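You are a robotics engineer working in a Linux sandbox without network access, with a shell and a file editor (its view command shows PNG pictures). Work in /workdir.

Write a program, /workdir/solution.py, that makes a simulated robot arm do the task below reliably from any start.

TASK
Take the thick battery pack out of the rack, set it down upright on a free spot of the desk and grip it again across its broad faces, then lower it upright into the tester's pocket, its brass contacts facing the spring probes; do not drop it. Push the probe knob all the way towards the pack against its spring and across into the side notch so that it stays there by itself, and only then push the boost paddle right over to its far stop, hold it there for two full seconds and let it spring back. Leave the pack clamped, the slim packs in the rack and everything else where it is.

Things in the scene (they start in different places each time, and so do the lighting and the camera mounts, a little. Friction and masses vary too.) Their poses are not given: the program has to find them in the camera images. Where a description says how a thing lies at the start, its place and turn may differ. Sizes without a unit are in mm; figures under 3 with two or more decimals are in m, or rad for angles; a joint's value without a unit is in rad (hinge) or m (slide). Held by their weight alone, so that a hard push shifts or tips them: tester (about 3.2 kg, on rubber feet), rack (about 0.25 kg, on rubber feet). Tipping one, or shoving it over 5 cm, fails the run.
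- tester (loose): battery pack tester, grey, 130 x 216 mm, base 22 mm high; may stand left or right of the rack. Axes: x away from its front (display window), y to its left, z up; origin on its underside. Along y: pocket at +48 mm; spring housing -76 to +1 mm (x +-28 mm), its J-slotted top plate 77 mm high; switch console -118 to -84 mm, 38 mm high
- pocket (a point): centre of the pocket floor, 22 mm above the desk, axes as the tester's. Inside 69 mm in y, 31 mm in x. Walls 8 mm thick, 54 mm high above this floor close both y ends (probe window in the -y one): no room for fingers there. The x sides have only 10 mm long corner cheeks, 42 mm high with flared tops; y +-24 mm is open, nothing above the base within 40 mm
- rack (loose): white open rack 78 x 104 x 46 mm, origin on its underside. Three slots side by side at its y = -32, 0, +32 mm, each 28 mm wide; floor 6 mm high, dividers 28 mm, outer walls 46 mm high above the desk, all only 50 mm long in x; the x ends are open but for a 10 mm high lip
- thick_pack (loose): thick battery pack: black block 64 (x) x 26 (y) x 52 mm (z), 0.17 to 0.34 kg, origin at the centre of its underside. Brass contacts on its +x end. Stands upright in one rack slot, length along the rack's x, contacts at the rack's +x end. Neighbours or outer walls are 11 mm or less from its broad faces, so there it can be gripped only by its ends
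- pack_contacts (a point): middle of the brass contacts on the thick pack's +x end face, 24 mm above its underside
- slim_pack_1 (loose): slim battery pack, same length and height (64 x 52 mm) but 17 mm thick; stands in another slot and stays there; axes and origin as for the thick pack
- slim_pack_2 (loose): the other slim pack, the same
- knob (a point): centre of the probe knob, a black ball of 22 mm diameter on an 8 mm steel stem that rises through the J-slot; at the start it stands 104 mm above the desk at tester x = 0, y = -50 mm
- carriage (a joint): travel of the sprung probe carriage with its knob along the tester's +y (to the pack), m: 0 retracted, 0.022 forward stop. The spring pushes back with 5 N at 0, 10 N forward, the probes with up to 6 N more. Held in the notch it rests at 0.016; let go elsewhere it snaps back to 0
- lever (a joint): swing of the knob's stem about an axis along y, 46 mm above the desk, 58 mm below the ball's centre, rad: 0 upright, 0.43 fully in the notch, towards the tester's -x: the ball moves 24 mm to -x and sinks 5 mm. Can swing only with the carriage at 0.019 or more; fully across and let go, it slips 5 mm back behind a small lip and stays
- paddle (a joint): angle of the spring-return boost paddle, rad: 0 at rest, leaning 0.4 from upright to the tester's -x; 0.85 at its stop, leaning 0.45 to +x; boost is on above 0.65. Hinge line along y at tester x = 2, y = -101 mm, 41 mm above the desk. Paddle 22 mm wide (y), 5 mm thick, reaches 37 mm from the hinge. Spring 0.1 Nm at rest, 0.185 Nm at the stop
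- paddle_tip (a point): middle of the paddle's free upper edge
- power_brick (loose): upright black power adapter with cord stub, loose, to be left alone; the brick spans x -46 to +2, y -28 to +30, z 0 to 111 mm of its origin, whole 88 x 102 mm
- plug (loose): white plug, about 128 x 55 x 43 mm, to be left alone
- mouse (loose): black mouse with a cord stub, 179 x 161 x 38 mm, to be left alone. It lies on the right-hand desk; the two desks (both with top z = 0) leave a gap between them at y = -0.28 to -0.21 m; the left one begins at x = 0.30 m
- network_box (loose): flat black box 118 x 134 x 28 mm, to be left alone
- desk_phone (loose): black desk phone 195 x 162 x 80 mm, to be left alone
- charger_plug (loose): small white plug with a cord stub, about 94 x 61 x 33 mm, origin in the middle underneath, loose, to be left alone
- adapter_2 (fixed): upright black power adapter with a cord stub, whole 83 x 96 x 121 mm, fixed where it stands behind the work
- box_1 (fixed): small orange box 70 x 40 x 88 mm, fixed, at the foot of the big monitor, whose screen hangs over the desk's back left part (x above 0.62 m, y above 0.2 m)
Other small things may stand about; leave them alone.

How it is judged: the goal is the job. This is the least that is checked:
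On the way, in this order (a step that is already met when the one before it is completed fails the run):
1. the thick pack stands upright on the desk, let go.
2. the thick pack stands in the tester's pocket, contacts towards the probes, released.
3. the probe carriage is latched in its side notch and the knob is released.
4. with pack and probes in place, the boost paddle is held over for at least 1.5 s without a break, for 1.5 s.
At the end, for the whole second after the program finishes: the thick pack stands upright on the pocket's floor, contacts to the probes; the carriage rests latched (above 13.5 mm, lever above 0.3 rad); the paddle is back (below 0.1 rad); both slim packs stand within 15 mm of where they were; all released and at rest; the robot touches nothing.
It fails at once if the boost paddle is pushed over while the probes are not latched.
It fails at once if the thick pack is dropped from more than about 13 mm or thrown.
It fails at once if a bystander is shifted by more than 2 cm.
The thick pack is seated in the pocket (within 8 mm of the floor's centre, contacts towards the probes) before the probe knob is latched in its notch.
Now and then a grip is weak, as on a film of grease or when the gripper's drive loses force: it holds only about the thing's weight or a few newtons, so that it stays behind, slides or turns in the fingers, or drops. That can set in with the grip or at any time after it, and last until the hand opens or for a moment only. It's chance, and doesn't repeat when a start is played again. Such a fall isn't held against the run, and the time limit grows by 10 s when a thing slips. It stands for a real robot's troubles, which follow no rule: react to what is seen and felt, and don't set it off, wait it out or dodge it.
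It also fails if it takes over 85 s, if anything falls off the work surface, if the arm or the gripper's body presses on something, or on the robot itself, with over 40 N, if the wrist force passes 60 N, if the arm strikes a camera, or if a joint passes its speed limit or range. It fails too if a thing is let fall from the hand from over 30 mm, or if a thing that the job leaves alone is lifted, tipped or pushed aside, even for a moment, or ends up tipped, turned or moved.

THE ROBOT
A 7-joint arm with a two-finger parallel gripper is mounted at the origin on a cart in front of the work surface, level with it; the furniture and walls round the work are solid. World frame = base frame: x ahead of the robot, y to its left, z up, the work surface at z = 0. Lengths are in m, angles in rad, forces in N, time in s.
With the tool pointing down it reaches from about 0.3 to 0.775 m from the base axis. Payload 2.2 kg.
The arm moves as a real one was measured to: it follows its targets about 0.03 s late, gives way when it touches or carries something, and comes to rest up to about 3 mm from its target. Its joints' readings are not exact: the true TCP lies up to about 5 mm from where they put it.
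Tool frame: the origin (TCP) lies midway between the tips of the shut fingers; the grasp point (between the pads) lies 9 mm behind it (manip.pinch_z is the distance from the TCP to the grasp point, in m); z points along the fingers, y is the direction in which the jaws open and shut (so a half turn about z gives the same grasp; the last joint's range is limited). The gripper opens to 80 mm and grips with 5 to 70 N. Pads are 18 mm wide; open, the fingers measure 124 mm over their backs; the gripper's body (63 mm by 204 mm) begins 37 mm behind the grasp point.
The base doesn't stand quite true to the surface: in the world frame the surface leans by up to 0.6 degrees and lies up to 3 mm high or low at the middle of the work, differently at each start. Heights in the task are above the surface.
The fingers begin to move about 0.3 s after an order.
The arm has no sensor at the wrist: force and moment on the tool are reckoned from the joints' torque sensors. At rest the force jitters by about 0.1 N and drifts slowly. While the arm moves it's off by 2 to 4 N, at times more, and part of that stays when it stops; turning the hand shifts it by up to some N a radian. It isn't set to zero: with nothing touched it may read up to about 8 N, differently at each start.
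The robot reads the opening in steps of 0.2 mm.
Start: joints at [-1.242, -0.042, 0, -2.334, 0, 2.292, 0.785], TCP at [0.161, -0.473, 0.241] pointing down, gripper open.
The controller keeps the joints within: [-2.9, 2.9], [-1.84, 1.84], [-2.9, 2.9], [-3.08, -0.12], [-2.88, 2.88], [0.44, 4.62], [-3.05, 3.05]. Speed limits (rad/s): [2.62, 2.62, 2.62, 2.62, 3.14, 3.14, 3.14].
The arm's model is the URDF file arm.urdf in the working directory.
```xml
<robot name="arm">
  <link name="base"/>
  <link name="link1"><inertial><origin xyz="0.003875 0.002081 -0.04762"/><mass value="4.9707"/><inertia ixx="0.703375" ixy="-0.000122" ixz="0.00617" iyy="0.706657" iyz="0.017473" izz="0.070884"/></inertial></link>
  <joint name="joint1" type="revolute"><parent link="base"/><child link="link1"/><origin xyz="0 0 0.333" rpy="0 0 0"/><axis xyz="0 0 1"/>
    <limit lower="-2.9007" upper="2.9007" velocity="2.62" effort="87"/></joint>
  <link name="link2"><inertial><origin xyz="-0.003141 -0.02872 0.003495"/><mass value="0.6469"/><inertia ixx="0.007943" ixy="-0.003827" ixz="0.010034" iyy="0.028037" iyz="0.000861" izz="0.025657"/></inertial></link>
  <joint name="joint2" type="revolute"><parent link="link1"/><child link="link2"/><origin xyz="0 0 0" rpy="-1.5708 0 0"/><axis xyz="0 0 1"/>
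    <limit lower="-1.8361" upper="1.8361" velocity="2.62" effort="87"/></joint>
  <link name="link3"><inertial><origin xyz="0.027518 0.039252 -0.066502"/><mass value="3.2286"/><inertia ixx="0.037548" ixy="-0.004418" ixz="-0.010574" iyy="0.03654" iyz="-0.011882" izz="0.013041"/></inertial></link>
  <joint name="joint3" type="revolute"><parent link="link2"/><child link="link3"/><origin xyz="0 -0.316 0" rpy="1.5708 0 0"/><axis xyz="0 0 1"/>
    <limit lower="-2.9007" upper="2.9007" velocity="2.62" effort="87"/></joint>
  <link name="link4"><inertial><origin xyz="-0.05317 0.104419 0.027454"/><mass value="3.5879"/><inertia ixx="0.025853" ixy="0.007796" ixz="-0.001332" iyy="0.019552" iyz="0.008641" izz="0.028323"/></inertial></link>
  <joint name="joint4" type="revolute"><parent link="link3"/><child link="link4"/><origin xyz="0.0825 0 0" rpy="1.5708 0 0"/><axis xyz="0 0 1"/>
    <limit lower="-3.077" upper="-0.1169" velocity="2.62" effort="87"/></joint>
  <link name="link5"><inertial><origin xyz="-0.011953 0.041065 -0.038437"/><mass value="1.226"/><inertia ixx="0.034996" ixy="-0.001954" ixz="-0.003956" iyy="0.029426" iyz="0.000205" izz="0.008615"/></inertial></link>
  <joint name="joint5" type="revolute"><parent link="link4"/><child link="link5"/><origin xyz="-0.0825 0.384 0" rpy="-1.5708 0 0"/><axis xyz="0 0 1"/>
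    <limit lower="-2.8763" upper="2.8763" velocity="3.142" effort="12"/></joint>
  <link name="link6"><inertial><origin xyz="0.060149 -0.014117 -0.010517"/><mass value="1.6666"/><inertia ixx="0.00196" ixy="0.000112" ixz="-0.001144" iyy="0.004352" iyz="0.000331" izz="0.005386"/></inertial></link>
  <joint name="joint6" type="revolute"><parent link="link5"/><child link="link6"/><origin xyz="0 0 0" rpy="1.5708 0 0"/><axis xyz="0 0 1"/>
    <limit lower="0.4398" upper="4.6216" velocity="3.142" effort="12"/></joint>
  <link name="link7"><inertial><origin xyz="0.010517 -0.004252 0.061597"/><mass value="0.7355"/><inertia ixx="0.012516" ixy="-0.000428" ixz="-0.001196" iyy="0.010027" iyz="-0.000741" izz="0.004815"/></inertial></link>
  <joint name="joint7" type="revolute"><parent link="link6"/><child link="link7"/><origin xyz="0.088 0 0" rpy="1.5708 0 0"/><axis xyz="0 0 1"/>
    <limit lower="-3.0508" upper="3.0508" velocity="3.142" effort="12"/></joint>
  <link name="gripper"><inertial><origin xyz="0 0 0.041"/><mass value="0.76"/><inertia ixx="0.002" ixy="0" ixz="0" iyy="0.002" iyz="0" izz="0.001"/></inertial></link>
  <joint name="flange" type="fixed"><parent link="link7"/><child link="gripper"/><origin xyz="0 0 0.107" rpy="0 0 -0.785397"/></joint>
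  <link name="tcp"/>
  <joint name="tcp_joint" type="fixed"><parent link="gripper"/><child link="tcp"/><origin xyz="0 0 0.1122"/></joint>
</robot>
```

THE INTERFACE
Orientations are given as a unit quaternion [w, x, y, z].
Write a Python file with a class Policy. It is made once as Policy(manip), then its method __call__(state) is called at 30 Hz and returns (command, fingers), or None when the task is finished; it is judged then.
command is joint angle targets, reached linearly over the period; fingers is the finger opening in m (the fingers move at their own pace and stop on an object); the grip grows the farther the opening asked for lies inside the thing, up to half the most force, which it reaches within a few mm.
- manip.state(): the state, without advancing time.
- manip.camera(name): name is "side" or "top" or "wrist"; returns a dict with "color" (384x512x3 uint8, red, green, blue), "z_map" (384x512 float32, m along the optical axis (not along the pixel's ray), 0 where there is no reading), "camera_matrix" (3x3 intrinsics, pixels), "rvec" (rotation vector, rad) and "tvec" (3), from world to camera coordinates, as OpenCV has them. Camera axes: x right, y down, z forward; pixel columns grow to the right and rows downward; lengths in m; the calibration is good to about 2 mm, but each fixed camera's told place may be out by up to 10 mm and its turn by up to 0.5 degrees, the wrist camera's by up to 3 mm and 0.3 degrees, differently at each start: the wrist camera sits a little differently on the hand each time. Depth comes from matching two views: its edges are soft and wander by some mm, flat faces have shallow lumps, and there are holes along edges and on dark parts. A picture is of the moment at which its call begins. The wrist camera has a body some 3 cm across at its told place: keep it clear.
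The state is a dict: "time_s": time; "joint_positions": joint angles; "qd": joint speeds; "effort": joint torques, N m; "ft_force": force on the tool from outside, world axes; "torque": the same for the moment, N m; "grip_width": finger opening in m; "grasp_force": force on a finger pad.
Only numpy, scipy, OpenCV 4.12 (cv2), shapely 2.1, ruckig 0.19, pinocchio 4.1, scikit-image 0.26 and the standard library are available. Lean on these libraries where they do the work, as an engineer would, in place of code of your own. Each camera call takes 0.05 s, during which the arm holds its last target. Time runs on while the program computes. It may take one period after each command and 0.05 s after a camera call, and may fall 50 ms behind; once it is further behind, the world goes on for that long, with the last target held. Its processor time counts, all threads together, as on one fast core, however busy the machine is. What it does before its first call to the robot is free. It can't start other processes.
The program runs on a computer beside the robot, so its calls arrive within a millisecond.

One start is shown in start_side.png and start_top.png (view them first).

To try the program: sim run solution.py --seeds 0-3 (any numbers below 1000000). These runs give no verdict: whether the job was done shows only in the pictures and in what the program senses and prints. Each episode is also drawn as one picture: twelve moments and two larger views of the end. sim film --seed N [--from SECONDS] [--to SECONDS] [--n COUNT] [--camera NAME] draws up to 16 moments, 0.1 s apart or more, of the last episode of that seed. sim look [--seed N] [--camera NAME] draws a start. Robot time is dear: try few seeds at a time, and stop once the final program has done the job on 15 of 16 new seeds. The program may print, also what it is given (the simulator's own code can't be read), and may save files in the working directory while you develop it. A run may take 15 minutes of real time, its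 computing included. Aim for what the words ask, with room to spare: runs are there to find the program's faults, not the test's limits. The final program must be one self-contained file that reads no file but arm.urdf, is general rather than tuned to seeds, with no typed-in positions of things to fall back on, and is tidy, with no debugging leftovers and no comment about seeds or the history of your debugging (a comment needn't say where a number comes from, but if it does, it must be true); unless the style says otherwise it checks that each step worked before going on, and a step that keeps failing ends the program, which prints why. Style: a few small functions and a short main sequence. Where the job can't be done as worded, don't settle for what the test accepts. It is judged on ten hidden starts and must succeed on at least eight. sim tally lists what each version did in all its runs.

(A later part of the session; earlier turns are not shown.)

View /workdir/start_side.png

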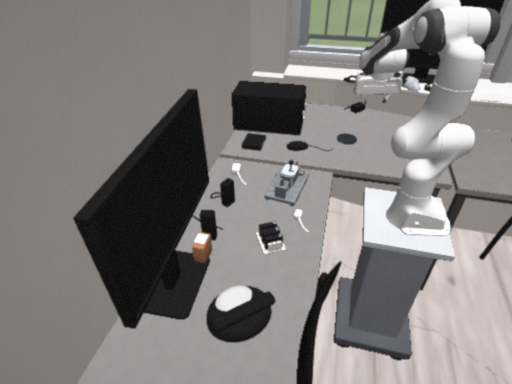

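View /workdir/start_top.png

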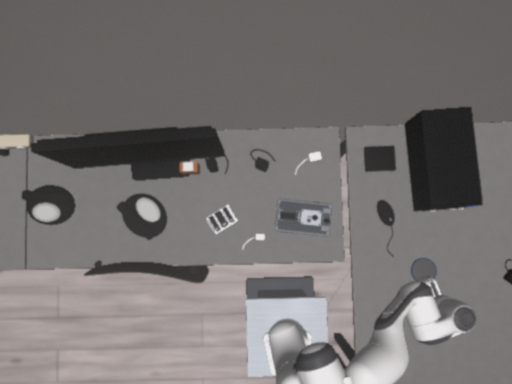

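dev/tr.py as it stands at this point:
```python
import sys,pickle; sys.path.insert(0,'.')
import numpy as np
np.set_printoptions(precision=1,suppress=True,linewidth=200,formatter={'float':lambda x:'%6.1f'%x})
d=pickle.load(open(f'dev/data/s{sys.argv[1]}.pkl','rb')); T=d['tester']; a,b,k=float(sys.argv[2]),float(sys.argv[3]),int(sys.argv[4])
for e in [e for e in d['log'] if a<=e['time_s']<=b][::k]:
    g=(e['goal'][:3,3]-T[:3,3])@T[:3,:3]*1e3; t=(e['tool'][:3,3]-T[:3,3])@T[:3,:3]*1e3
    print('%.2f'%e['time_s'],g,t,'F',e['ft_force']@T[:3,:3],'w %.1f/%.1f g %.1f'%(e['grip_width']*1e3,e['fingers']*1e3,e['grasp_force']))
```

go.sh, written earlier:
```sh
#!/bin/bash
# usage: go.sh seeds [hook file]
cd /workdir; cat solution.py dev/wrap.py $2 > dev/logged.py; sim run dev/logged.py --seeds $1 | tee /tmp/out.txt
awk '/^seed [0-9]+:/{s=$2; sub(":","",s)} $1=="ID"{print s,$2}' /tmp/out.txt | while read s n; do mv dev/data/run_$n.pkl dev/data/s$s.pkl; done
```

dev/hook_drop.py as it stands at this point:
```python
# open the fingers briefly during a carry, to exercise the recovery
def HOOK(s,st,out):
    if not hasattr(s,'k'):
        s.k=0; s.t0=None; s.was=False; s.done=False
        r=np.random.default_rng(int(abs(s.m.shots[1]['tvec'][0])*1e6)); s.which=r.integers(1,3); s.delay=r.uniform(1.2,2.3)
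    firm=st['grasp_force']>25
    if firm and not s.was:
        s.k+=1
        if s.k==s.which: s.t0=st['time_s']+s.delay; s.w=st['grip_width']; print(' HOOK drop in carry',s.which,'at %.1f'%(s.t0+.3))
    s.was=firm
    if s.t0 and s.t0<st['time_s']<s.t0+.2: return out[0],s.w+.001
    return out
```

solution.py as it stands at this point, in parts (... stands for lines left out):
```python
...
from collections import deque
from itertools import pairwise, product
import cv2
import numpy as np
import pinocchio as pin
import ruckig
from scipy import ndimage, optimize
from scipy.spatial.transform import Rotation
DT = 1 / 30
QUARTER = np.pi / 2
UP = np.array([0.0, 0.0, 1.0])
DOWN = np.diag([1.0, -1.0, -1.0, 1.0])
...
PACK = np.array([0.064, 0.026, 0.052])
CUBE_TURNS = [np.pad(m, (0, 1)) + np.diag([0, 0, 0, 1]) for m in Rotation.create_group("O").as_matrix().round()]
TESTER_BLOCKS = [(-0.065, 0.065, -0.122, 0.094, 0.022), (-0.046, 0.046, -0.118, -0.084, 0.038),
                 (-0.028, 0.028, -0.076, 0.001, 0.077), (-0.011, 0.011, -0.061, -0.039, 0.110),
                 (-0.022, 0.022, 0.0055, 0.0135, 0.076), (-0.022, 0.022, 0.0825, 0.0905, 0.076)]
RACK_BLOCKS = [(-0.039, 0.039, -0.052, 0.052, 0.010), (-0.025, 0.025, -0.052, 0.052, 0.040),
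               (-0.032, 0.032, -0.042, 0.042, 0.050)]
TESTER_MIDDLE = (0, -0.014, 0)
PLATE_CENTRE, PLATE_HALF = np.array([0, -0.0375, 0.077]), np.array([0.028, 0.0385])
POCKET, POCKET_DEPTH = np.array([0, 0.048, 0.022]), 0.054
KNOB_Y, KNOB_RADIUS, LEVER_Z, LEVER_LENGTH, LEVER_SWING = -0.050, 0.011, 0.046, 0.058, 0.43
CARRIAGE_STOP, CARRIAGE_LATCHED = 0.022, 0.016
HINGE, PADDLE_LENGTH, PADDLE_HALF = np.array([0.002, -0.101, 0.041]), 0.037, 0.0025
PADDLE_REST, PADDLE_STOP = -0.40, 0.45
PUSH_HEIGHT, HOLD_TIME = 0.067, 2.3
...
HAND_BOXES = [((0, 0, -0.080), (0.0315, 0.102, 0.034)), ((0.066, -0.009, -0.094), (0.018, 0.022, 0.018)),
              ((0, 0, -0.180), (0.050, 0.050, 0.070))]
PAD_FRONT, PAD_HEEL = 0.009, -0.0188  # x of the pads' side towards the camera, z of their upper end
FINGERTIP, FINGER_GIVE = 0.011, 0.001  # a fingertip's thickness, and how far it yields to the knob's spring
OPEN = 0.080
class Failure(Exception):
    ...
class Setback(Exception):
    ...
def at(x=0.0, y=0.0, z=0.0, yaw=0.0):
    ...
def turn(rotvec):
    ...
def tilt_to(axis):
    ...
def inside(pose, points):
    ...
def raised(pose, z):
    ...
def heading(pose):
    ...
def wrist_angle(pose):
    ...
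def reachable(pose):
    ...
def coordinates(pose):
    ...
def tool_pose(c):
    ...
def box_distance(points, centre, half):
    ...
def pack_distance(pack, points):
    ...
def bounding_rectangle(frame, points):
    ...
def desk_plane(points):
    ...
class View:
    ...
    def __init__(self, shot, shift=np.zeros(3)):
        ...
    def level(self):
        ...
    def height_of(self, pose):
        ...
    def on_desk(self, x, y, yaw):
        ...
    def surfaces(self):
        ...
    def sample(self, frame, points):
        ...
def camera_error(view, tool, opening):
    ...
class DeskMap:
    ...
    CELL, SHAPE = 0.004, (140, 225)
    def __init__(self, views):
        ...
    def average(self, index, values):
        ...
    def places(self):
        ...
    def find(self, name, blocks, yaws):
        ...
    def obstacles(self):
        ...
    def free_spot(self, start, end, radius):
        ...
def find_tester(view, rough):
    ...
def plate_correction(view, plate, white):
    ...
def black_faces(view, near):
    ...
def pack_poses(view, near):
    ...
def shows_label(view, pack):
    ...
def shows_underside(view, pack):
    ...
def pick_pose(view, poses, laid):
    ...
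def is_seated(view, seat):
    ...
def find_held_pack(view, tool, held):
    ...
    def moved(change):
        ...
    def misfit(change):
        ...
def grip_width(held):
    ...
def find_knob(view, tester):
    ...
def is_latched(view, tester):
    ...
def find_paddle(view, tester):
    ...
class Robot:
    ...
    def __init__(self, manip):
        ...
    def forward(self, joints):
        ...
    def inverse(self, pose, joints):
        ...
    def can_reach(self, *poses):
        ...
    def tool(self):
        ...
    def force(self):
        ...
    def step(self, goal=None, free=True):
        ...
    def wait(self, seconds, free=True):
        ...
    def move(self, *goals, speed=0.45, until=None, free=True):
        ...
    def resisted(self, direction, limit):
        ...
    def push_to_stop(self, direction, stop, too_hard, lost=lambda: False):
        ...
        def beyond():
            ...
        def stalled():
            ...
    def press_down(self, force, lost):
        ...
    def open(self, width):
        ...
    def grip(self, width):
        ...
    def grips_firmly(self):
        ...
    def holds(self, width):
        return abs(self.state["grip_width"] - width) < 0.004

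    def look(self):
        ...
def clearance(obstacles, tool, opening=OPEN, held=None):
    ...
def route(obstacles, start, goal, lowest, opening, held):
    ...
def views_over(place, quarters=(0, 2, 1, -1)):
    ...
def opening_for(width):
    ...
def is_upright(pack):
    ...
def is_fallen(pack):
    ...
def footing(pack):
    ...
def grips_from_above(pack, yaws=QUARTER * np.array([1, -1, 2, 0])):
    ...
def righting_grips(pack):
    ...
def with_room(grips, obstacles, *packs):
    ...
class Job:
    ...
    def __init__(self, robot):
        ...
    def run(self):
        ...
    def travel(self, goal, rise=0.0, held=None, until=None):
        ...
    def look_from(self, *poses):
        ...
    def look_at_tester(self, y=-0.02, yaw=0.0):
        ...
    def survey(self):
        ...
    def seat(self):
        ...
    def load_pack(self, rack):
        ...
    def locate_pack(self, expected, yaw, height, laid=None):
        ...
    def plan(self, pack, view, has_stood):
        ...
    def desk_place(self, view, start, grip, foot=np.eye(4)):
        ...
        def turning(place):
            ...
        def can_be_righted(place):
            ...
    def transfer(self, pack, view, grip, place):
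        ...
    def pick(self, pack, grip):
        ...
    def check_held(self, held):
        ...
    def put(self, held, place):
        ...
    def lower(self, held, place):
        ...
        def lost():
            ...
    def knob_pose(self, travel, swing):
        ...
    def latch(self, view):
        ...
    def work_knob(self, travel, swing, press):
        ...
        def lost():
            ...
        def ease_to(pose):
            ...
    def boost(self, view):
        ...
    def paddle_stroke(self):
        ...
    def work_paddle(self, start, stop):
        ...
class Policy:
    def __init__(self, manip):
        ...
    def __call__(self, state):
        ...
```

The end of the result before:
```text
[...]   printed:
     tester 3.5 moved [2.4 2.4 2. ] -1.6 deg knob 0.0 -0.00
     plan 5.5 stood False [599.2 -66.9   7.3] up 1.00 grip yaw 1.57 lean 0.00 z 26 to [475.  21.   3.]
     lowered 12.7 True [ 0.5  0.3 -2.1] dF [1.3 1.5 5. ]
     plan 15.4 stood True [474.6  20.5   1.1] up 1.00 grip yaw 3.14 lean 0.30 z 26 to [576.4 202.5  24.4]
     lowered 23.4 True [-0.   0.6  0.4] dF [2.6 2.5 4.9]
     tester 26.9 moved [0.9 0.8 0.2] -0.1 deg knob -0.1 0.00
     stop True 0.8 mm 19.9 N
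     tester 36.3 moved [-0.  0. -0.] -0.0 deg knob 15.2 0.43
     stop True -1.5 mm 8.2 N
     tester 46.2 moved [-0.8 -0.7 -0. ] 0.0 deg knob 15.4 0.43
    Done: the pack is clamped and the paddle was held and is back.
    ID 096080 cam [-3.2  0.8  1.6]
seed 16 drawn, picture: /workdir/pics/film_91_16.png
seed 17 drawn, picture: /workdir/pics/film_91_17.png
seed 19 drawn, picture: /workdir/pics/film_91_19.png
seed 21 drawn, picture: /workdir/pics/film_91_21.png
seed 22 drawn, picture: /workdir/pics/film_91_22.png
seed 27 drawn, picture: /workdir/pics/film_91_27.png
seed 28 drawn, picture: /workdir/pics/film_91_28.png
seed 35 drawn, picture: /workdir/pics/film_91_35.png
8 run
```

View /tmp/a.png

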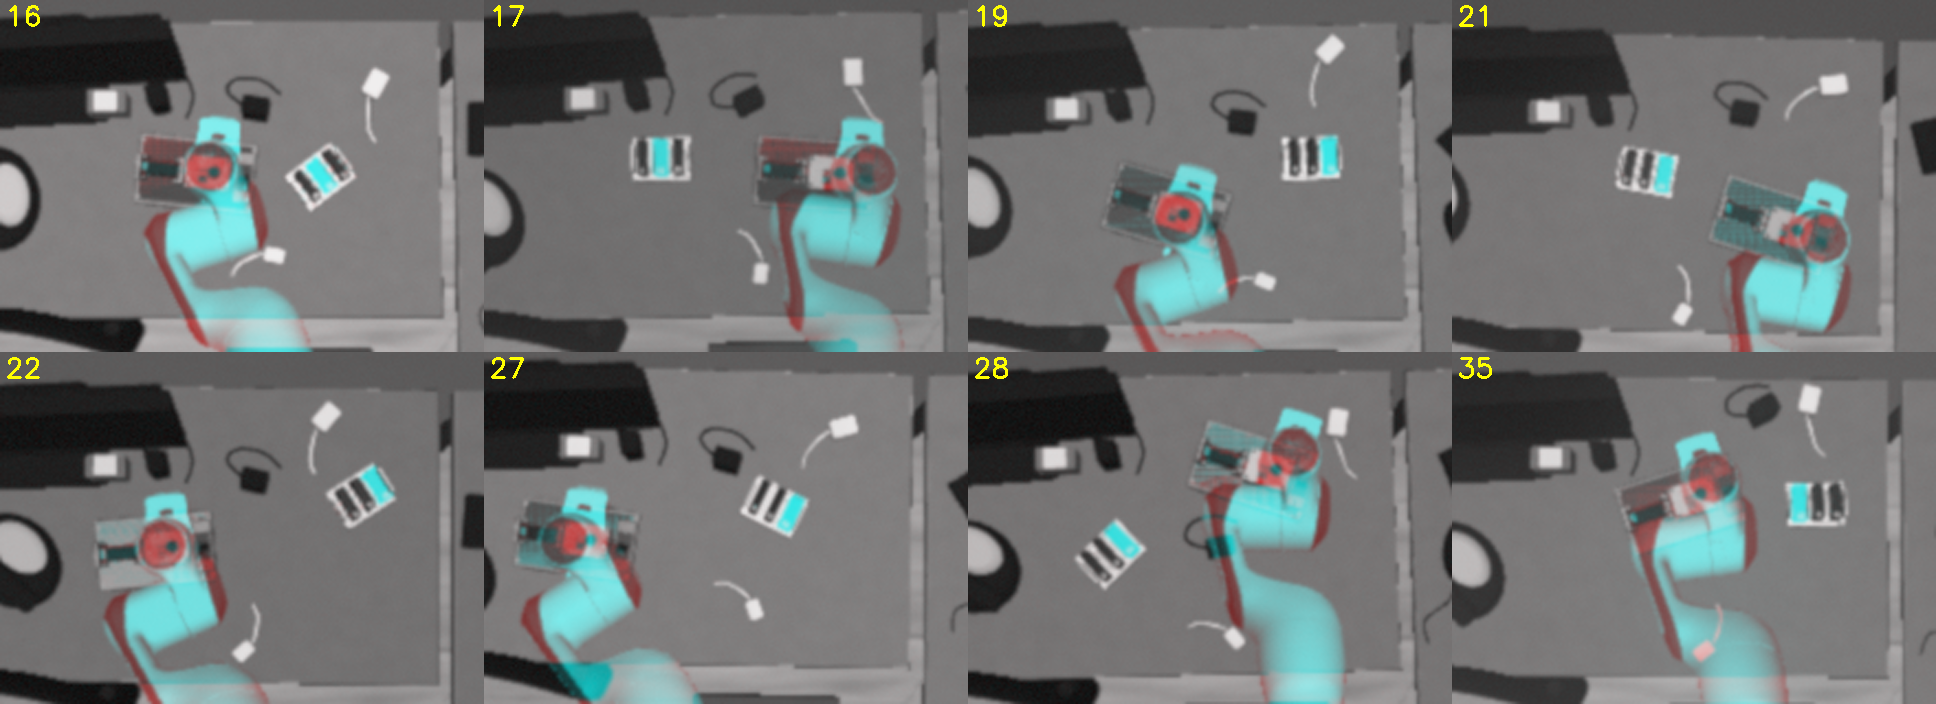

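```bash
cd /workdir; python dev/tr.py 21 11.3 12.9 1 | cut -c1-120; python dev/tr.py 19 13.0 14.1 1;  python dev/tr.py 16 22.9 23.9 1; python dev/tr.py 17 18.3 19 1
```

```text
11.30 [-127.1  200.5   44.7] [-127.4  200.1   49.9] F [  -2.6    0.9   -2.0] w 63.7/56.0 g 35.0
11.33 [-127.1  200.6   42.7] [-127.7  199.9   49.0] F [  -3.1    0.9   -2.0] w 63.7/56.0 g 35.0
11.37 [-127.1  200.6   40.7] [-128.0  199.6   47.4] F [  -2.8    1.2   -2.3] w 63.7/56.0 g 35.0
11.40 [-127.1  200.6   38.7] [-128.2  199.5   45.2] F [  -3.5    1.1   -2.8] w 63.7/56.0 g 35.0
11.43 [-127.1  200.6   36.8] [-128.2  199.6   42.7] F [  -3.1    0.7   -2.3] w 63.7/56.0 g 35.0
11.47 [-127.0  200.6   35.1] [-128.0  199.7   39.9] F [  -2.7    0.3   -2.1] w 63.7/56.0 g 35.0
11.50 [-127.0  200.6   33.7] [-127.8  199.9   37.2] F [  -2.9    0.4   -2.9] w 63.7/56.0 g 35.0
11.53 [-127.0  200.6   32.7] [-127.6  200.1   34.7] F [  -2.8    1.4   -3.4] w 63.7/56.0 g 35.0
11.57 [-127.0  200.6   32.2] [-127.4  200.2   32.7] F [  -3.1    1.3   -3.5] w 63.7/56.0 g 35.0
11.60 [-127.0  200.6   31.9] [-127.1  200.4   31.3] F [  -3.5    1.6   -3.3] w 63.7/56.0 g 35.0
11.63 [-127.0  200.6   31.9] [-126.9  200.6   30.6] F [  -3.5    1.3   -3.6] w 63.7/56.0 g 35.0
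11.67 [-127.0  200.6   31.9] [-126.8  200.7   30.6] F [  -3.7    0.8   -3.1] w 63.7/56.0 g 35.0
11.70 [-127.0  200.6   31.9] [-126.6  201.0   31.0] F [  -3.5    1.3   -2.8] w 63.7/56.0 g 35.0
11.73 [-127.0  200.6   31.7] [-126.3  201.2   31.4] F [  -3.4    1.1   -2.7] w 63.7/56.0 g 35.0
11.77 [-127.0  200.6   31.3] [-126.2  201.3   31.8] F [  -3.3    1.5   -2.5] w 63.7/56.0 g 35.0
11.80 [-127.0  200.6   30.8] [-126.1  201.4   31.9] F [  -3.1    1.2   -2.2] w 63.7/56.0 g 35.0
11.83 [-127.0  200.6   30.2] [-126.2  201.4   31.9] F [  -3.5    1.1   -2.8] w 63.7/56.0 g 35.0
11.87 [-127.0  200.6   29.6] [-126.3  201.3   31.8] F [  -3.6    0.9   -2.2] w 63.7/56.0 g 35.0
11.90 [-127.0  200.6   29.0] [-126.4  201.2   31.5] F [  -3.4    1.0   -2.3] w 63.7/56.0 g 35.0
11.93 [-127.0  200.6   28.4] [-126.6  201.0   31.1] F [  -3.2    0.8   -2.5] w 63.7/56.0 g 35.0
11.97 [-127.0  200.6   27.8] [-126.9  200.8   30.5] F [  -3.6    0.5   -2.0] w 63.7/56.0 g 35.0
12.00 [-126.9  200.6   27.2] [-127.1  200.6   29.8] F [  -3.4    0.4   -2.6] w 63.7/56.0 g 35.0
12.03 [-126.9  200.6   26.6] [-127.2  200.4   29.1] F [  -3.4    0.7   -2.5] w 63.7/56.0 g 35.0
12.07 [-126.9  200.6   26.0] [-127.2  200.4   28.3] F [  -3.3    0.4   -2.6] w 63.7/56.0 g 35.0
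12.10 [-126.9  200.6   25.4] [-127.2  200.4   27.6] F [  -3.4    0.5   -2.5] w 63.7/56.0 g 35.0
12.13 [-126.9  200.6   24.8] [-127.1  200.5   27.0] F [  -3.4    0.4   -2.8] w 63.7/56.0 g 35.0
12.17 [-126.9  200.7   24.2] [-127.1  200.5   26.3] F [  -3.3    0.7   -2.8] w 63.7/56.0 g 35.0
12.20 [-126.9  200.7   23.6] [-127.1  200.6   25.7] F [  -3.6    1.3   -3.0] w 63.7/56.0 g 35.0
12.23 [-126.9  200.7   23.0] [-127.0  200.6   25.1] F [  -3.6    1.0   -2.4] w 63.7/56.0 g 35.0
12.27 [-126.9  200.7   23.0] [-127.0  200.7   24.7] F [  -6.2   -0.9   10.9] w 63.7/80.0 g 35.0
12.30 [-126.9  200.7   23.0] [-126.7  201.0   24.8] F [  -3.2    1.1   -2.5] w 63.7/80.0 g 35.0
12.33 [-126.9  200.7   23.0] [-126.6  201.0   24.8] F [  -3.8    0.7   -1.9] w 63.7/80.0 g 35.0
12.37 [-126.9  200.7   23.0] [-126.6  201.1   24.8] F [  -4.0    0.7   -1.0] w 63.7/80.0 g 35.0
12.40 [-126.9  200.7   23.0] [-126.6  201.1   24.8] F [  -3.7    0.6   -1.0] w 63.7/80.0 g 35.0
12.43 [-126.9  200.7   23.0] [-126.6  201.1   24.7] F [  -3.6    0.6   -1.0] w 63.7/80.0 g 35.0
12.47 [-126.9  200.7   23.0] [-126.5  201.1   24.8] F [  -3.5    0.9   -0.9] w 63.7/80.0 g 35.0
12.50 [-126.9  200.7   23.0] [-126.6  201.1   24.7] F [  -3.7    0.8   -0.9] w 63.7/80.0 g 35.0
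12.53 [-126.9  200.7   23.0] [-126.6  201.1   24.8] F [  -3.6    0.7   -0.7] w 63.7/80.0 g 35.0
12.57 [-126.9  200.7   23.0] [-126.6  201.1   24.8] F [  -3.6    0.8   -0.9] w 63.7/80.0 g 35.0
12.60 [-126.9  200.7   23.0] [-126.5  201.1   24.8] F [  -3.8    0.9   -0.1] w 64.9/80.0 g 0.0
12.63 [-126.9  200.7   23.0] [-126.5  201.2   24.8] F [  -4.0    0.9   -0.1] w 67.2/80.0 g 0.0
12.67 [-126.9  200.7   23.0] [-126.3  201.3   24.9] F [  -4.2    0.9   -0.1] w 70.1/80.0 g 0.0
12.70 [-126.9  200.7   23.0] [-126.3  201.4   25.0] F [  -4.2    0.9    0.1] w 73.1/80.0 g 0.0
12.73 [-126.9  200.7   23.0] [-126.2  201.4   25.0] F [  -4.2    1.0    0.2] w 76.3/80.0 g 0.0
12.77 [-126.9  200.7   23.0] [-126.2  201.4   25.0] F [  -4.2    0.9    0.1] w 78.2/80.0 g 0.0
12.80 [-126.9  200.7   23.1] [-126.2  201.4   25.0] F [  -4.2    1.0    0.1] w 79.0/80.0 g 0.0
12.83 [-126.9  200.7   23.6] [-126.2  201.4   25.0] F [  -4.4    0.8   -0.1] w 79.5/80.0 g 0.0
12.87 [-126.9  200.7   24.4] [-126.2  201.4   25.0] F [  -4.2    0.8    0.1] w 79.7/80.0 g 0.0
12.90 [-126.9  200.6   25.7] [-126.2  201.4   25.0] F [  -4.4    0.8   -0.2] w 80.0/80.0 g 0.0
13.01 [  16.5 -234.6   33.8] [  16.6 -234.7   32.7] F [  -1.6   -1.1   -0.2] w 63.7/56.0 g 35.0
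13.04 [  16.5 -234.6   33.8] [  16.8 -234.6   32.6] F [  -1.9   -1.4    0.4] w 63.7/56.0 g 35.0
13.07 [  16.5 -234.6   33.8] [  17.0 -234.5   32.9] F [  -1.8   -0.9    0.9] w 63.7/56.0 g 35.0
13.11 [  16.5 -234.6   33.6] [  17.3 -234.4   33.3] F [  -1.8   -1.2    1.2] w 63.7/56.0 g 35.0
13.14 [  16.5 -234.6   33.2] [  17.5 -234.3   33.7] F [  -1.2   -1.3    1.5] w 63.7/56.0 g 35.0
13.18 [  16.5 -234.6   32.7] [  17.5 -234.3   33.8] F [  -0.9   -1.3    1.6] w 63.7/56.0 g 35.0
13.21 [  16.5 -234.6   32.1] [  17.5 -234.2   33.8] F [  -0.7   -1.5    1.0] w 63.7/56.0 g 35.0
13.24 [  16.5 -234.6   31.5] [  17.4 -234.3   33.7] F [  -1.0   -1.1    1.6] w 63.7/56.0 g 35.0
13.28 [  16.5 -234.6   30.9] [  17.2 -234.3   33.4] F [  -0.7   -1.0    1.9] w 63.7/56.0 g 35.0
13.31 [  16.5 -234.6   30.3] [  17.0 -234.4   33.0] F [  -0.8   -1.3    1.3] w 63.7/56.0 g 35.0
13.34 [  16.5 -234.6   29.7] [  16.6 -234.5   32.4] F [  -1.1   -1.7    1.0] w 63.7/56.0 g 35.0
13.38 [  16.5 -234.6   29.1] [  16.3 -234.6   31.7] F [  -1.0   -2.0    1.1] w 63.7/56.0 g 35.0
13.41 [  16.5 -234.7   28.5] [  16.2 -234.6   31.0] F [  -1.5   -1.8    1.3] w 63.7/56.0 g 35.0
13.44 [  16.5 -234.7   27.9] [  16.1 -234.7   30.3] F [  -1.0   -1.6    1.1] w 63.7/56.0 g 35.0
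13.47 [  16.5 -234.7   27.3] [  16.2 -234.7   29.5] F [  -1.2   -1.6    0.8] w 63.7/56.0 g 35.0
13.51 [  16.5 -234.7   26.7] [  16.3 -234.6   28.9] F [  -1.3   -1.5    0.6] w 63.7/56.0 g 35.0
13.54 [  16.5 -234.7   26.1] [  16.3 -234.6   28.2] F [  -1.7   -1.4    0.7] w 63.7/56.0 g 35.0
13.57 [  16.5 -234.7   25.5] [  16.3 -234.6   27.6] F [  -1.6   -1.6    0.2] w 63.7/56.0 g 35.0
13.61 [  16.5 -234.7   24.9] [  16.4 -234.6   27.0] F [  -1.9   -2.0    0.1] w 63.7/56.0 g 35.0
13.64 [  16.5 -234.7   24.3] [  16.4 -234.6   26.5] F [  -1.6   -2.1   -0.0] w 63.7/56.0 g 35.0
13.68 [  16.5 -234.7   23.7] [  16.5 -234.5   26.1] F [  -5.1   -3.5   11.8] w 63.7/56.0 g 35.0
13.71 [  16.5 -234.7   23.1] [  16.9 -234.5   26.2] F [  -2.0   -2.4    1.5] w 63.7/56.0 g 35.0
13.74 [  16.5 -234.7   23.1] [  17.0 -234.4   26.1] F [  -3.9   -2.6    7.9] w 63.7/80.0 g 35.0
13.78 [  16.5 -234.7   23.1] [  17.1 -234.5   26.2] F [  -3.1   -2.2    5.8] w 63.7/80.0 g 35.0
13.81 [  16.5 -234.7   23.1] [  17.1 -234.4   26.2] F [  -3.4   -2.6    5.9] w 63.7/80.0 g 35.0
13.84 [  16.5 -234.7   23.1] [  17.0 -234.4   26.2] F [  -3.3   -2.5    5.9] w 63.7/80.0 g 35.0
13.88 [  16.5 -234.7   23.1] [  17.1 -234.4   26.2] F [  -3.3   -2.5    6.0] w 63.7/80.0 g 35.0
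13.91 [  16.5 -234.7   23.1] [  17.0 -234.4   26.2] F [  -3.5   -2.5    6.1] w 63.7/80.0 g 35.0
13.94 [  16.5 -234.7   23.1] [  17.1 -234.4   26.2] F [  -3.4   -2.3    6.0] w 63.7/80.0 g 35.0
13.97 [  16.5 -234.7   23.1] [  17.1 -234.4   26.2] F [  -3.3   -2.5    6.0] w 63.7/80.0 g 35.0
14.01 [  16.5 -234.7   23.1] [  17.0 -234.4   26.2] F [  -3.5   -2.6    6.2] w 63.7/80.0 g 35.0
14.04 [  16.5 -234.7   23.1] [  17.1 -234.5   26.2] F [  -3.3   -2.5    6.2] w 63.7/80.0 g 35.0
14.07 [  16.5 -234.7   23.1] [  17.1 -234.4   26.1] F [  -2.2   -2.2    3.0] w 64.9/80.0 g 0.0
22.90 [  -0.1   47.6   63.5] [   0.1   47.4   62.6] F [   1.2    8.1   -3.3] w 25.8/18.0 g 35.0
22.93 [  -0.1   47.6   63.5] [   0.2   47.5   62.3] F [   1.1    8.2   -3.3] w 25.8/18.0 g 35.0
22.97 [  -0.1   47.6   63.3] [   0.4   47.6   62.6] F [   0.8    8.3   -2.3] w 25.8/18.0 g 35.0
23.00 [  -0.1   47.6   62.9] [   0.6   47.9   62.9] F [   0.7    8.3   -1.8] w 25.8/18.0 g 35.0
23.03 [  -0.1   47.6   62.4] [   0.9   48.2   63.2] F [   1.2    8.5   -1.6] w 25.8/18.0 g 35.0
23.07 [  -0.1   47.6   61.8] [   1.0   48.3   63.3] F [   1.3    8.5   -1.4] w 25.8/18.0 g 35.0
23.10 [  -0.1   47.6   61.2] [   0.9   48.3   63.3] F [   1.2    8.3   -1.2] w 25.8/18.0 g 35.0
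23.13 [  -0.1   47.6   60.6] [   0.8   48.3   63.0] F [   1.0    8.4   -0.8] w 25.8/18.0 g 35.0
23.17 [  -0.1   47.6   60.0] [   0.6   48.2   62.6] F [   1.3    8.5   -0.9] w 25.8/18.0 g 35.0
23.20 [  -0.1   47.6   59.4] [   0.4   48.1   61.9] F [   1.1    8.8   -1.0] w 25.8/18.0 g 35.0
23.23 [  -0.1   47.6   58.8] [   0.2   48.0   61.2] F [   1.3    8.3   -0.9] w 25.8/18.0 g 35.0
23.27 [  -0.1   47.6   58.2] [   0.1   47.9   60.4] F [   1.8    8.1   -0.7] w 25.8/18.0 g 35.0
23.30 [  -0.1   47.6   57.6] [   0.1   47.7   59.5] F [   2.2    8.2   -1.3] w 25.8/18.0 g 35.0
23.33 [  -0.1   47.6   57.0] [   0.1   47.7   58.8] F [   2.7    8.0   -1.6] w 25.8/18.0 g 35.0
23.37 [  -0.1   47.6   56.4] [   0.1   47.7   58.1] F [  -1.4    5.5   11.0] w 25.8/18.0 g 35.0
23.40 [  -0.1   47.6   55.8] [   0.4   47.9   58.3] F [   3.4    8.1   -0.7] w 25.8/18.0 g 35.0
23.43 [  -0.1   47.6   55.2] [   0.4   48.1   58.2] F [   2.5    7.8    2.4] w 25.8/18.0 g 35.0
23.47 [  -0.1   47.6   54.6] [   0.5   48.2   58.1] F [   2.7    7.5    2.9] w 25.8/18.0 g 35.0
23.50 [  -0.1   47.6   54.0] [   0.5   48.2   58.1] F [   2.5    7.2    4.3] w 25.8/18.0 g 35.0
23.53 [  -0.1   47.6   53.4] [   0.5   48.2   58.1] F [   2.0    6.8    5.2] w 25.8/18.0 g 35.0
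23.57 [  -0.1   47.6   53.4] [   0.6   48.3   58.0] F [   1.9    6.7    6.5] w 25.8/48.0 g 35.0
23.60 [  -0.1   47.6   53.4] [   0.7   48.3   58.0] F [   1.8    7.0    6.8] w 25.8/48.0 g 35.0
23.63 [  -0.1   47.6   53.4] [   0.7   48.3   58.0] F [   2.0    6.9    6.6] w 25.8/48.0 g 35.0
23.67 [  -0.1   47.6   53.4] [   0.8   48.4   58.0] F [   2.3    7.0    6.6] w 25.8/48.0 g 35.0
23.70 [  -0.1   47.6   53.4] [   0.7   48.4   58.0] F [   2.2    6.9    6.6] w 25.8/48.0 g 35.0
23.73 [  -0.1   47.6   53.4] [   0.7   48.4   58.0] F [   2.0    6.9    6.6] w 25.8/48.0 g 35.0
23.77 [  -0.1   47.6   53.4] [   0.7   48.4   58.0] F [   2.1    6.9    6.8] w 25.8/48.0 g 35.0
23.80 [  -0.1   47.6   53.4] [   0.7   48.4   58.0] F [   2.0    6.8    6.6] w 25.8/48.0 g 35.0
23.83 [  -0.1   47.6   53.4] [   0.7   48.4   58.0] F [   2.0    7.1    6.7] w 25.8/48.0 g 35.0
23.87 [  -0.1   47.6   53.4] [   0.7   48.3   58.0] F [   2.2    6.8    6.7] w 25.8/48.0 g 35.0
23.90 [  -0.1   47.6   53.4] [   0.7   48.4   57.9] F [   3.5    7.9    2.9] w 26.8/48.0 g 0.0
18.32 [-122.3  185.0   36.4] [-121.9  185.3   36.0] F [   5.3   -1.8   -2.2] w 25.8/18.0 g 35.0
18.35 [-122.3  185.0   36.5] [-122.1  185.2   37.3] F [   5.4   -1.9   -1.7] w 25.8/18.0 g 35.0
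18.38 [-122.3  185.0   36.5] [-122.3  185.1   37.9] F [   5.4   -2.0   -1.9] w 25.8/18.0 g 35.0
18.42 [-122.3  185.0   36.5] [-122.6  185.0   37.8] F [   5.3   -2.0   -2.7] w 25.8/18.0 g 35.0
18.50 [-122.3  185.0   36.6] [-123.4  184.6   36.7] F [   5.2   -2.4   -1.7] w 25.8/18.0 g 17.5
18.53 [-122.3  185.0   36.8] [-123.5  184.5   36.5] F [   5.3   -2.2   -1.6] w 25.8/18.0 g 17.0
18.57 [-122.3  185.1   36.9] [-123.5  184.5   36.4] F [   5.5   -2.1   -2.1] w 25.8/18.0 g 35.0
18.60 [-122.3  185.1   36.9] [-123.3  184.6   36.4] F [   5.4   -1.9   -1.4] w 25.8/18.0 g 35.0
18.63 [-122.3  185.1   36.9] [-123.2  184.7   36.5] F [   5.2   -1.7   -1.9] w 25.8/18.0 g 35.0
18.67 [-122.3  185.1   36.9] [-123.0  184.7   36.6] F [   5.5   -1.3   -1.4] w 25.8/18.0 g 35.0
18.70 [-122.3  185.1   36.9] [-123.0  184.7   36.6] F [   5.2   -1.5   -1.5] w 25.8/18.0 g 35.0
18.73 [-122.3  185.1   36.9] [-123.0  184.8   36.6] F [   5.1   -1.5   -1.5] w 25.8/18.0 g 35.0
18.77 [-122.3  185.1   37.0] [-122.9  184.8   36.6] F [   5.1   -1.5   -1.6] w 25.8/18.0 g 35.0
18.85 [-122.3  185.1   37.1] [-122.9  184.8   36.7] F [   4.9   -1.5   -1.4] w 25.8/18.0 g 35.0
18.88 [-122.3  185.1   37.5] [-122.8  184.8   36.7] F [   5.1   -1.6   -1.5] w 25.8/18.0 g 35.0
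18.92 [-122.3  185.1   38.3] [-122.7  184.9   36.8] F [   5.0   -1.2   -1.6] w 25.8/18.0 g 35.0
18.95 [-122.3  185.1   39.6] [-122.6  185.0   36.9] F [   4.9   -1.4   -2.1] w 25.8/18.0 g 35.0
18.98 [-122.3  185.1   41.6] [-122.3  185.1   37.2] F [   5.1   -1.3   -2.7] w 25.8/18.0 g 35.0
```

```bash
cd /workdir; python - <<'E'
s=open('solution.py').read()
a='''        return abs(self.state["grip_width"] - width) < 0.004'''
assert a in s
s=s.replace(a,'''        return -0.006 < self.state["grip_width"] - width < 0.004''')
open('solution.py','w').write(s)
E
cat > dev/hook_knob.py <<'E'
def HOOK(s,st,out):
    if not hasattr(s,'t0'):
        s.t0=None; r=np.random.default_rng(int(abs(s.m.shots[1]['tvec'][0])*1e6)); s.delay=r.uniform(.5,3.3)
    if s.t0 is None and st['grasp_force']>25 and st['grip_width']<.023:
        s.t0=st['time_s']+s.delay; print(' HOOK knob at %.1f (+%.1f)'%(s.t0+.3,s.delay+.3))
    if s.t0 and s.t0<st['time_s']<s.t0+.4: return out[0],.0225
    return out
E
sed 's/r.integers(1,3)/1/' dev/hook_drop.py > dev/hook_drop1.py
dev/go.sh 40-42 dev/hook_knob.py | grep -v picture; dev/go.sh 14,43,44 dev/hook_drop1.py | grep -v picture
```

```text
seed 40: ran (47.63 s, 1.07 s of it while the program computed)
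  peaks (forces smoothed over 0.04 s; joint_speed as a share of its limit): {'wrist_N': 35.25, 'joint_speed': 0.67}
  printed:
     tester 3.9 moved [ 4.3 17.1  1.2] 2.8 deg knob -0.1 -0.00
     plan 6.5 stood False [ 502.2 -174.2   10.1] up 1.00 grip yaw 1.57 lean 0.00 z 26 to [524.6 196.4   3.8]
     lowered 13.9 True [-0.3  0.2 -1.9] dF [ 4.8  2.2 12.4]
     plan 16.7 stood True [524.  196.8   1.9] up 1.00 grip yaw 3.14 lean 0.00 z 26 to [506.5 450.6  22.7]
     lowered 24.8 True [-0.5  0.4  0.8] dF [1.5 1.8 5. ]
     tester 27.7 moved [0.7 1.1 0.5] -0.1 deg knob -0.1 0.00
     HOOK knob at 33.4 (+3.2)
     stop True 0.7 mm 15.0 N
     tester 36.2 moved [-0. -0. -0.] 0.1 deg knob 15.4 0.43
     stop True -1.1 mm 9.4 N
     tester 46.2 moved [-0.7 -1.  -0.4] -0.0 deg knob 15.5 0.43
    Done: the pack is clamped and the paddle was held and is back.
     WEAK at [33.5]
    ID 095395 cam [-1.8 -1.6  1.9]
seed 41: ran (53.38 s, 1.06 s of it while the program computed)
  peaks (forces smoothed over 0.04 s; joint_speed as a share of its limit): {'wrist_N': 28.74, 'joint_speed': 0.72}
  printed:
     tester 3.4 moved [9.6 0.4 4.5] 1.5 deg knob 0.1 -0.00
     plan 5.5 stood False [575.2 171.2   8.5] up 1.00 grip yaw 1.57 lean 0.00 z 26 to [423.7 124.5   3.2]
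     lowered 12.4 True [ 0.3  0.7 -1.2] dF [2.6 1.3 7.7]
     plan 15.2 stood True [424.1 124.9   2.1] up 1.00 grip yaw 3.14 lean 0.00 z 26 to [496.1 -36.7  26.1]
     lowered 22.2 True [ 0.2  0.2 -0. ] dF [1.6 1.  2.6]
     tester 25.1 moved [-0.4  0.6  0.1] -0.2 deg knob -0.2 0.00
     HOOK knob at 29.5 (+1.8)
     stop False -4.5 mm 15.7 N
    Trying again: the knob did not get to its forward stop.
     tester 32.6 moved [ 0. -0. -0.] 0.0 deg knob -0.2 0.01
     stop True 1.1 mm 19.5 N
     tester 41.9 moved [-0.1  0.   0. ] 0.1 deg knob 15.4 0.43
     stop True -1.1 mm 10.0 N
     tester 52.0 moved [ 0.7 -0.4  0. ] -0.1 deg knob 15.3 0.43
    Done: the pack is clamped and the paddle was held and is back.
     WEAK at [29.5]
    ID 103548 cam [ 0.6  0.  -2.4]
seed 42: ran (52.83 s, 1.01 s of it while the program computed)
  peaks (forces smoothed over 0.04 s; joint_speed as a share of its limit): {'wrist_N': 30.37, 'joint_speed': 0.71}
  printed:
     tester 3.3 moved [-4.3 13.1  3.7] 4.4 deg knob -0.1 -0.00
     plan 5.8 stood False [362.3 370.7  11.4] up 1.00 grip yaw 1.57 lean 0.00 z 26 to [497.8 186.9   3. ]
     lowered 12.9 True [0.  0.3 0.7] dF [2.  1.  5.9]
     plan 15.6 stood True [497.1 187.5   4.2] up 1.00 grip yaw 3.14 lean 0.00 z 26 to [589.9  41.9  26.3]
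     lowered 22.9 True [ 0.1  0.7 -1.1] dF [2.5 1.4 4.9]
     tester 25.8 moved [ 1.  -0.  -0.2] -0.1 deg knob -0.3 0.00
     HOOK knob at 29.5 (+1.2)
     stop False -13.5 mm 9.5 N
    Trying again: the knob did not get to its forward stop.
     tester 32.2 moved [-0.1 -0.1 -0. ] 0.1 deg knob -0.1 0.03
     stop True 0.8 mm 18.8 N
     tester 41.5 moved [ 0.1 -0.   0. ] -0.0 deg knob 15.2 0.43
     stop True -1.6 mm 8.6 N
     tester 51.4 moved [-0.9  0.2  0.3] 0.0 deg knob 15.4 0.43
    Done: the pack is clamped and the paddle was held and is back.
     WEAK at [29.5]
    ID 075202 cam [-1.4 -1.1 -0.8]
3 run
seed 14: ran (79.48 s, 1.55 s of it while the program computed)
  peaks (forces smoothed over 0.04 s; joint_speed as a share of its limit): {'wrist_N': 4.33, 'joint_speed': 0.74}
  printed:
     tester 4.1 moved [-4.8 -7.7 -0.1] 2.7 deg knob -0.0 -0.00
     plan 6.8 stood False [ 432.8 -172.8    7.4] up 1.00 grip yaw 1.57 lean 0.00 z 26 to [451.5 205.6   2. ]
     HOOK drop in carry 1 at 10.7
    Trying again: the pack is not to be seen between the fingers.
     plan 14.7 stood False [432.2 -41.1  14.2] up -0.01 grip yaw 1.57 lean 0.80 z 34 to [451.5 205.6  -0.6]
     held moved 19.3 [9.6 0.  9.3] 0.000
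     lowered 20.1 True [-1.4 10.1 -0.1] dF [1.5 0.5 0.7]
    Trying again: the grip on the pack is weak.
     plan 27.4 stood False [429.7 -42.1  14.1] up -0.01 grip yaw 1.57 lean 0.80 z 34 to [447.5 209.6  -0.6]
     held moved 32.0 [9.6 0.  9.2] 0.000
     lowered 32.9 True [-1.5 10.  -0.1] dF [1.5 0.8 1.2]
    Trying again: the grip on the pack is weak.
     plan 40.1 stood False [426.7 -42.7  14.1] up -0.01 grip yaw 1.57 lean 0.80 z 34 to [447.5 209.6  -0.6]
     held moved 44.7 [10.2  0.   8.6] 0.000
     lowered 45.6 True [-1.3  9.9 -0.1] dF [1.1 2.2 1.5]
    Trying again: the grip on the pack is weak.
     plan 52.8 stood False [423.8 -43.7  14.1] up -0.01 grip yaw 1.57 lean 0.80 z 34 to [447.5 209.6  -0.7]
     held moved 57.4 [9.5 0.  9.3] 0.000
     lowered 58.2 True [-1.6 10.1 -0.1] dF [1.1 0.9 0.9]
    Trying again: the grip on the pack is weak.
     plan 65.4 stood False [421.4 -44.5  14.1] up -0.01 grip yaw 1.57 lean 0.80 z 34 to [447.5 209.6  -0.7]
     held moved 70.0 [9.6 0.  9.2] 0.000
     lowered 70.8 True [-1.4 10.  -0.1] dF [0.8 1.4 0.8]
    Trying again: the grip on the pack is weak.
    Stopped: the pack does not get into the pocket.
     WEAK at [10.8]
    ID 123319 cam [-2.6  1.  -0.8]
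seed 43: ran (43.58 s, 0.74 s of it while the program computed)
  peaks (forces smoothed over 0.04 s; joint_speed as a share of its limit): {'wrist_N': 27.29, 'joint_speed': 0.72}
  printed:
     tester 3.4 moved [ 1.3 -1.6  4.3] 1.8 deg knob -0.1 -0.00
     plan 5.3 stood False [422.5 121.8   9.1] up 1.00 grip yaw 1.57 lean 0.00 z 26 to [376.1 -55.2   3.1]
     HOOK drop in carry 1 at 9.8
    Trying again: the pack is not to be seen between the fingers.
     plan 11.9 stood True [392.  -94.    3.3] up 1.00 grip yaw 3.14 lean 0.00 z 26 to [520.2 -28.8  26.5]
     lowered 20.0 True [ 0.1  0.7 -0.8] dF [2.  1.7 5.2]
     tester 22.9 moved [ 0.5 -0.3 -0. ] -0.0 deg knob -0.2 0.00
     stop True 1.0 mm 21.1 N
     tester 32.2 moved [ 0.1 -0.1 -0. ] 0.1 deg knob 15.3 0.43
     stop True -1.3 mm 9.1 N
     tester 42.2 moved [-0.4  0.4  0.3] -0.1 deg knob 15.4 0.43
    Done: the pack is clamped and the paddle was held and is back.
     WEAK at [9.9]
    ID 119947 cam [ 0.9  0.1 -0.9]
seed 44: ran (72.08 s, 2.17 s of it while the program computed)
  peaks (forces smoothed over 0.04 s; joint_speed as a share of its limit): {'wrist_N': 4.75, 'joint_speed': 0.7}
  printed:
     tester 3.4 moved [-10.    2.9   0.4] -0.8 deg knob -0.0 -0.00
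     plan 5.5 stood False [468.5 224.1   4.3] up 1.00 grip yaw 1.57 lean 0.00 z 26 to [395.4 373.2  -3.8]
     HOOK drop in carry 1 at 9.7
    Trying again: the pack is not to be seen between the fingers.
     plan 11.8 stood False [310.6 306.8  29. ] up -0.00 grip yaw 3.14 lean 0.80 z 26 to [391.4 373.2  -3.9]
     held moved 15.9 [5. 0. 6.] 0.000
     lowered 17.1 True [-7.7  0.3 -0.6] dF [1.4 1.2 6.2]
    Trying again: the grip on the pack is weak.
     plan 21.7 stood False [358.4 322.4  27.9] up 0.00 grip yaw 1.57 lean 1.57 z 26 to [360.8 402.5  27.2]
     lowered 33.5 True [ 0.7 -0.2  0.2] dF [1.3 2.6 8.8]
     plan 35.7 stood False [361.  402.3  27.8] up 0.00 grip yaw 3.14 lean 0.80 z 26 to [391.4 373.2  -4.2]
     held moved 39.8 [11.6  0.   6.6] 0.000
     lowered 40.9 True [-9.3  1.2  0.4] dF [1.3 1.8 1.1]
    Trying again: the grip on the pack is weak.
     plan 47.1 stood False [404.1 373.8  28. ] up -0.01 grip yaw 1.57 lean 1.57 z 26 to [360.8 402.4  27.6]
     lowered 56.8 True [ 0.3 -0.3  0.2] dF [1.  2.  4.4]
     plan 59.0 stood False [360.8 402.7  27.8] up 0.00 grip yaw 3.14 lean 0.80 z 26 to [391.4 373.2  -4.2]
     held moved 63.2 [5.5 0.  5.5] 0.000
     lowered 64.3 True [-7.5  1.   0. ] dF [1.2 1.1 4.3]
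    Trying again: the grip on the pack is weak.
    Stopped: the pack does not get into the pocket.
     WEAK at [9.8, 39.5]
    ID 122729 cam [-1.2 -1.8 -2.4]
3 run
```

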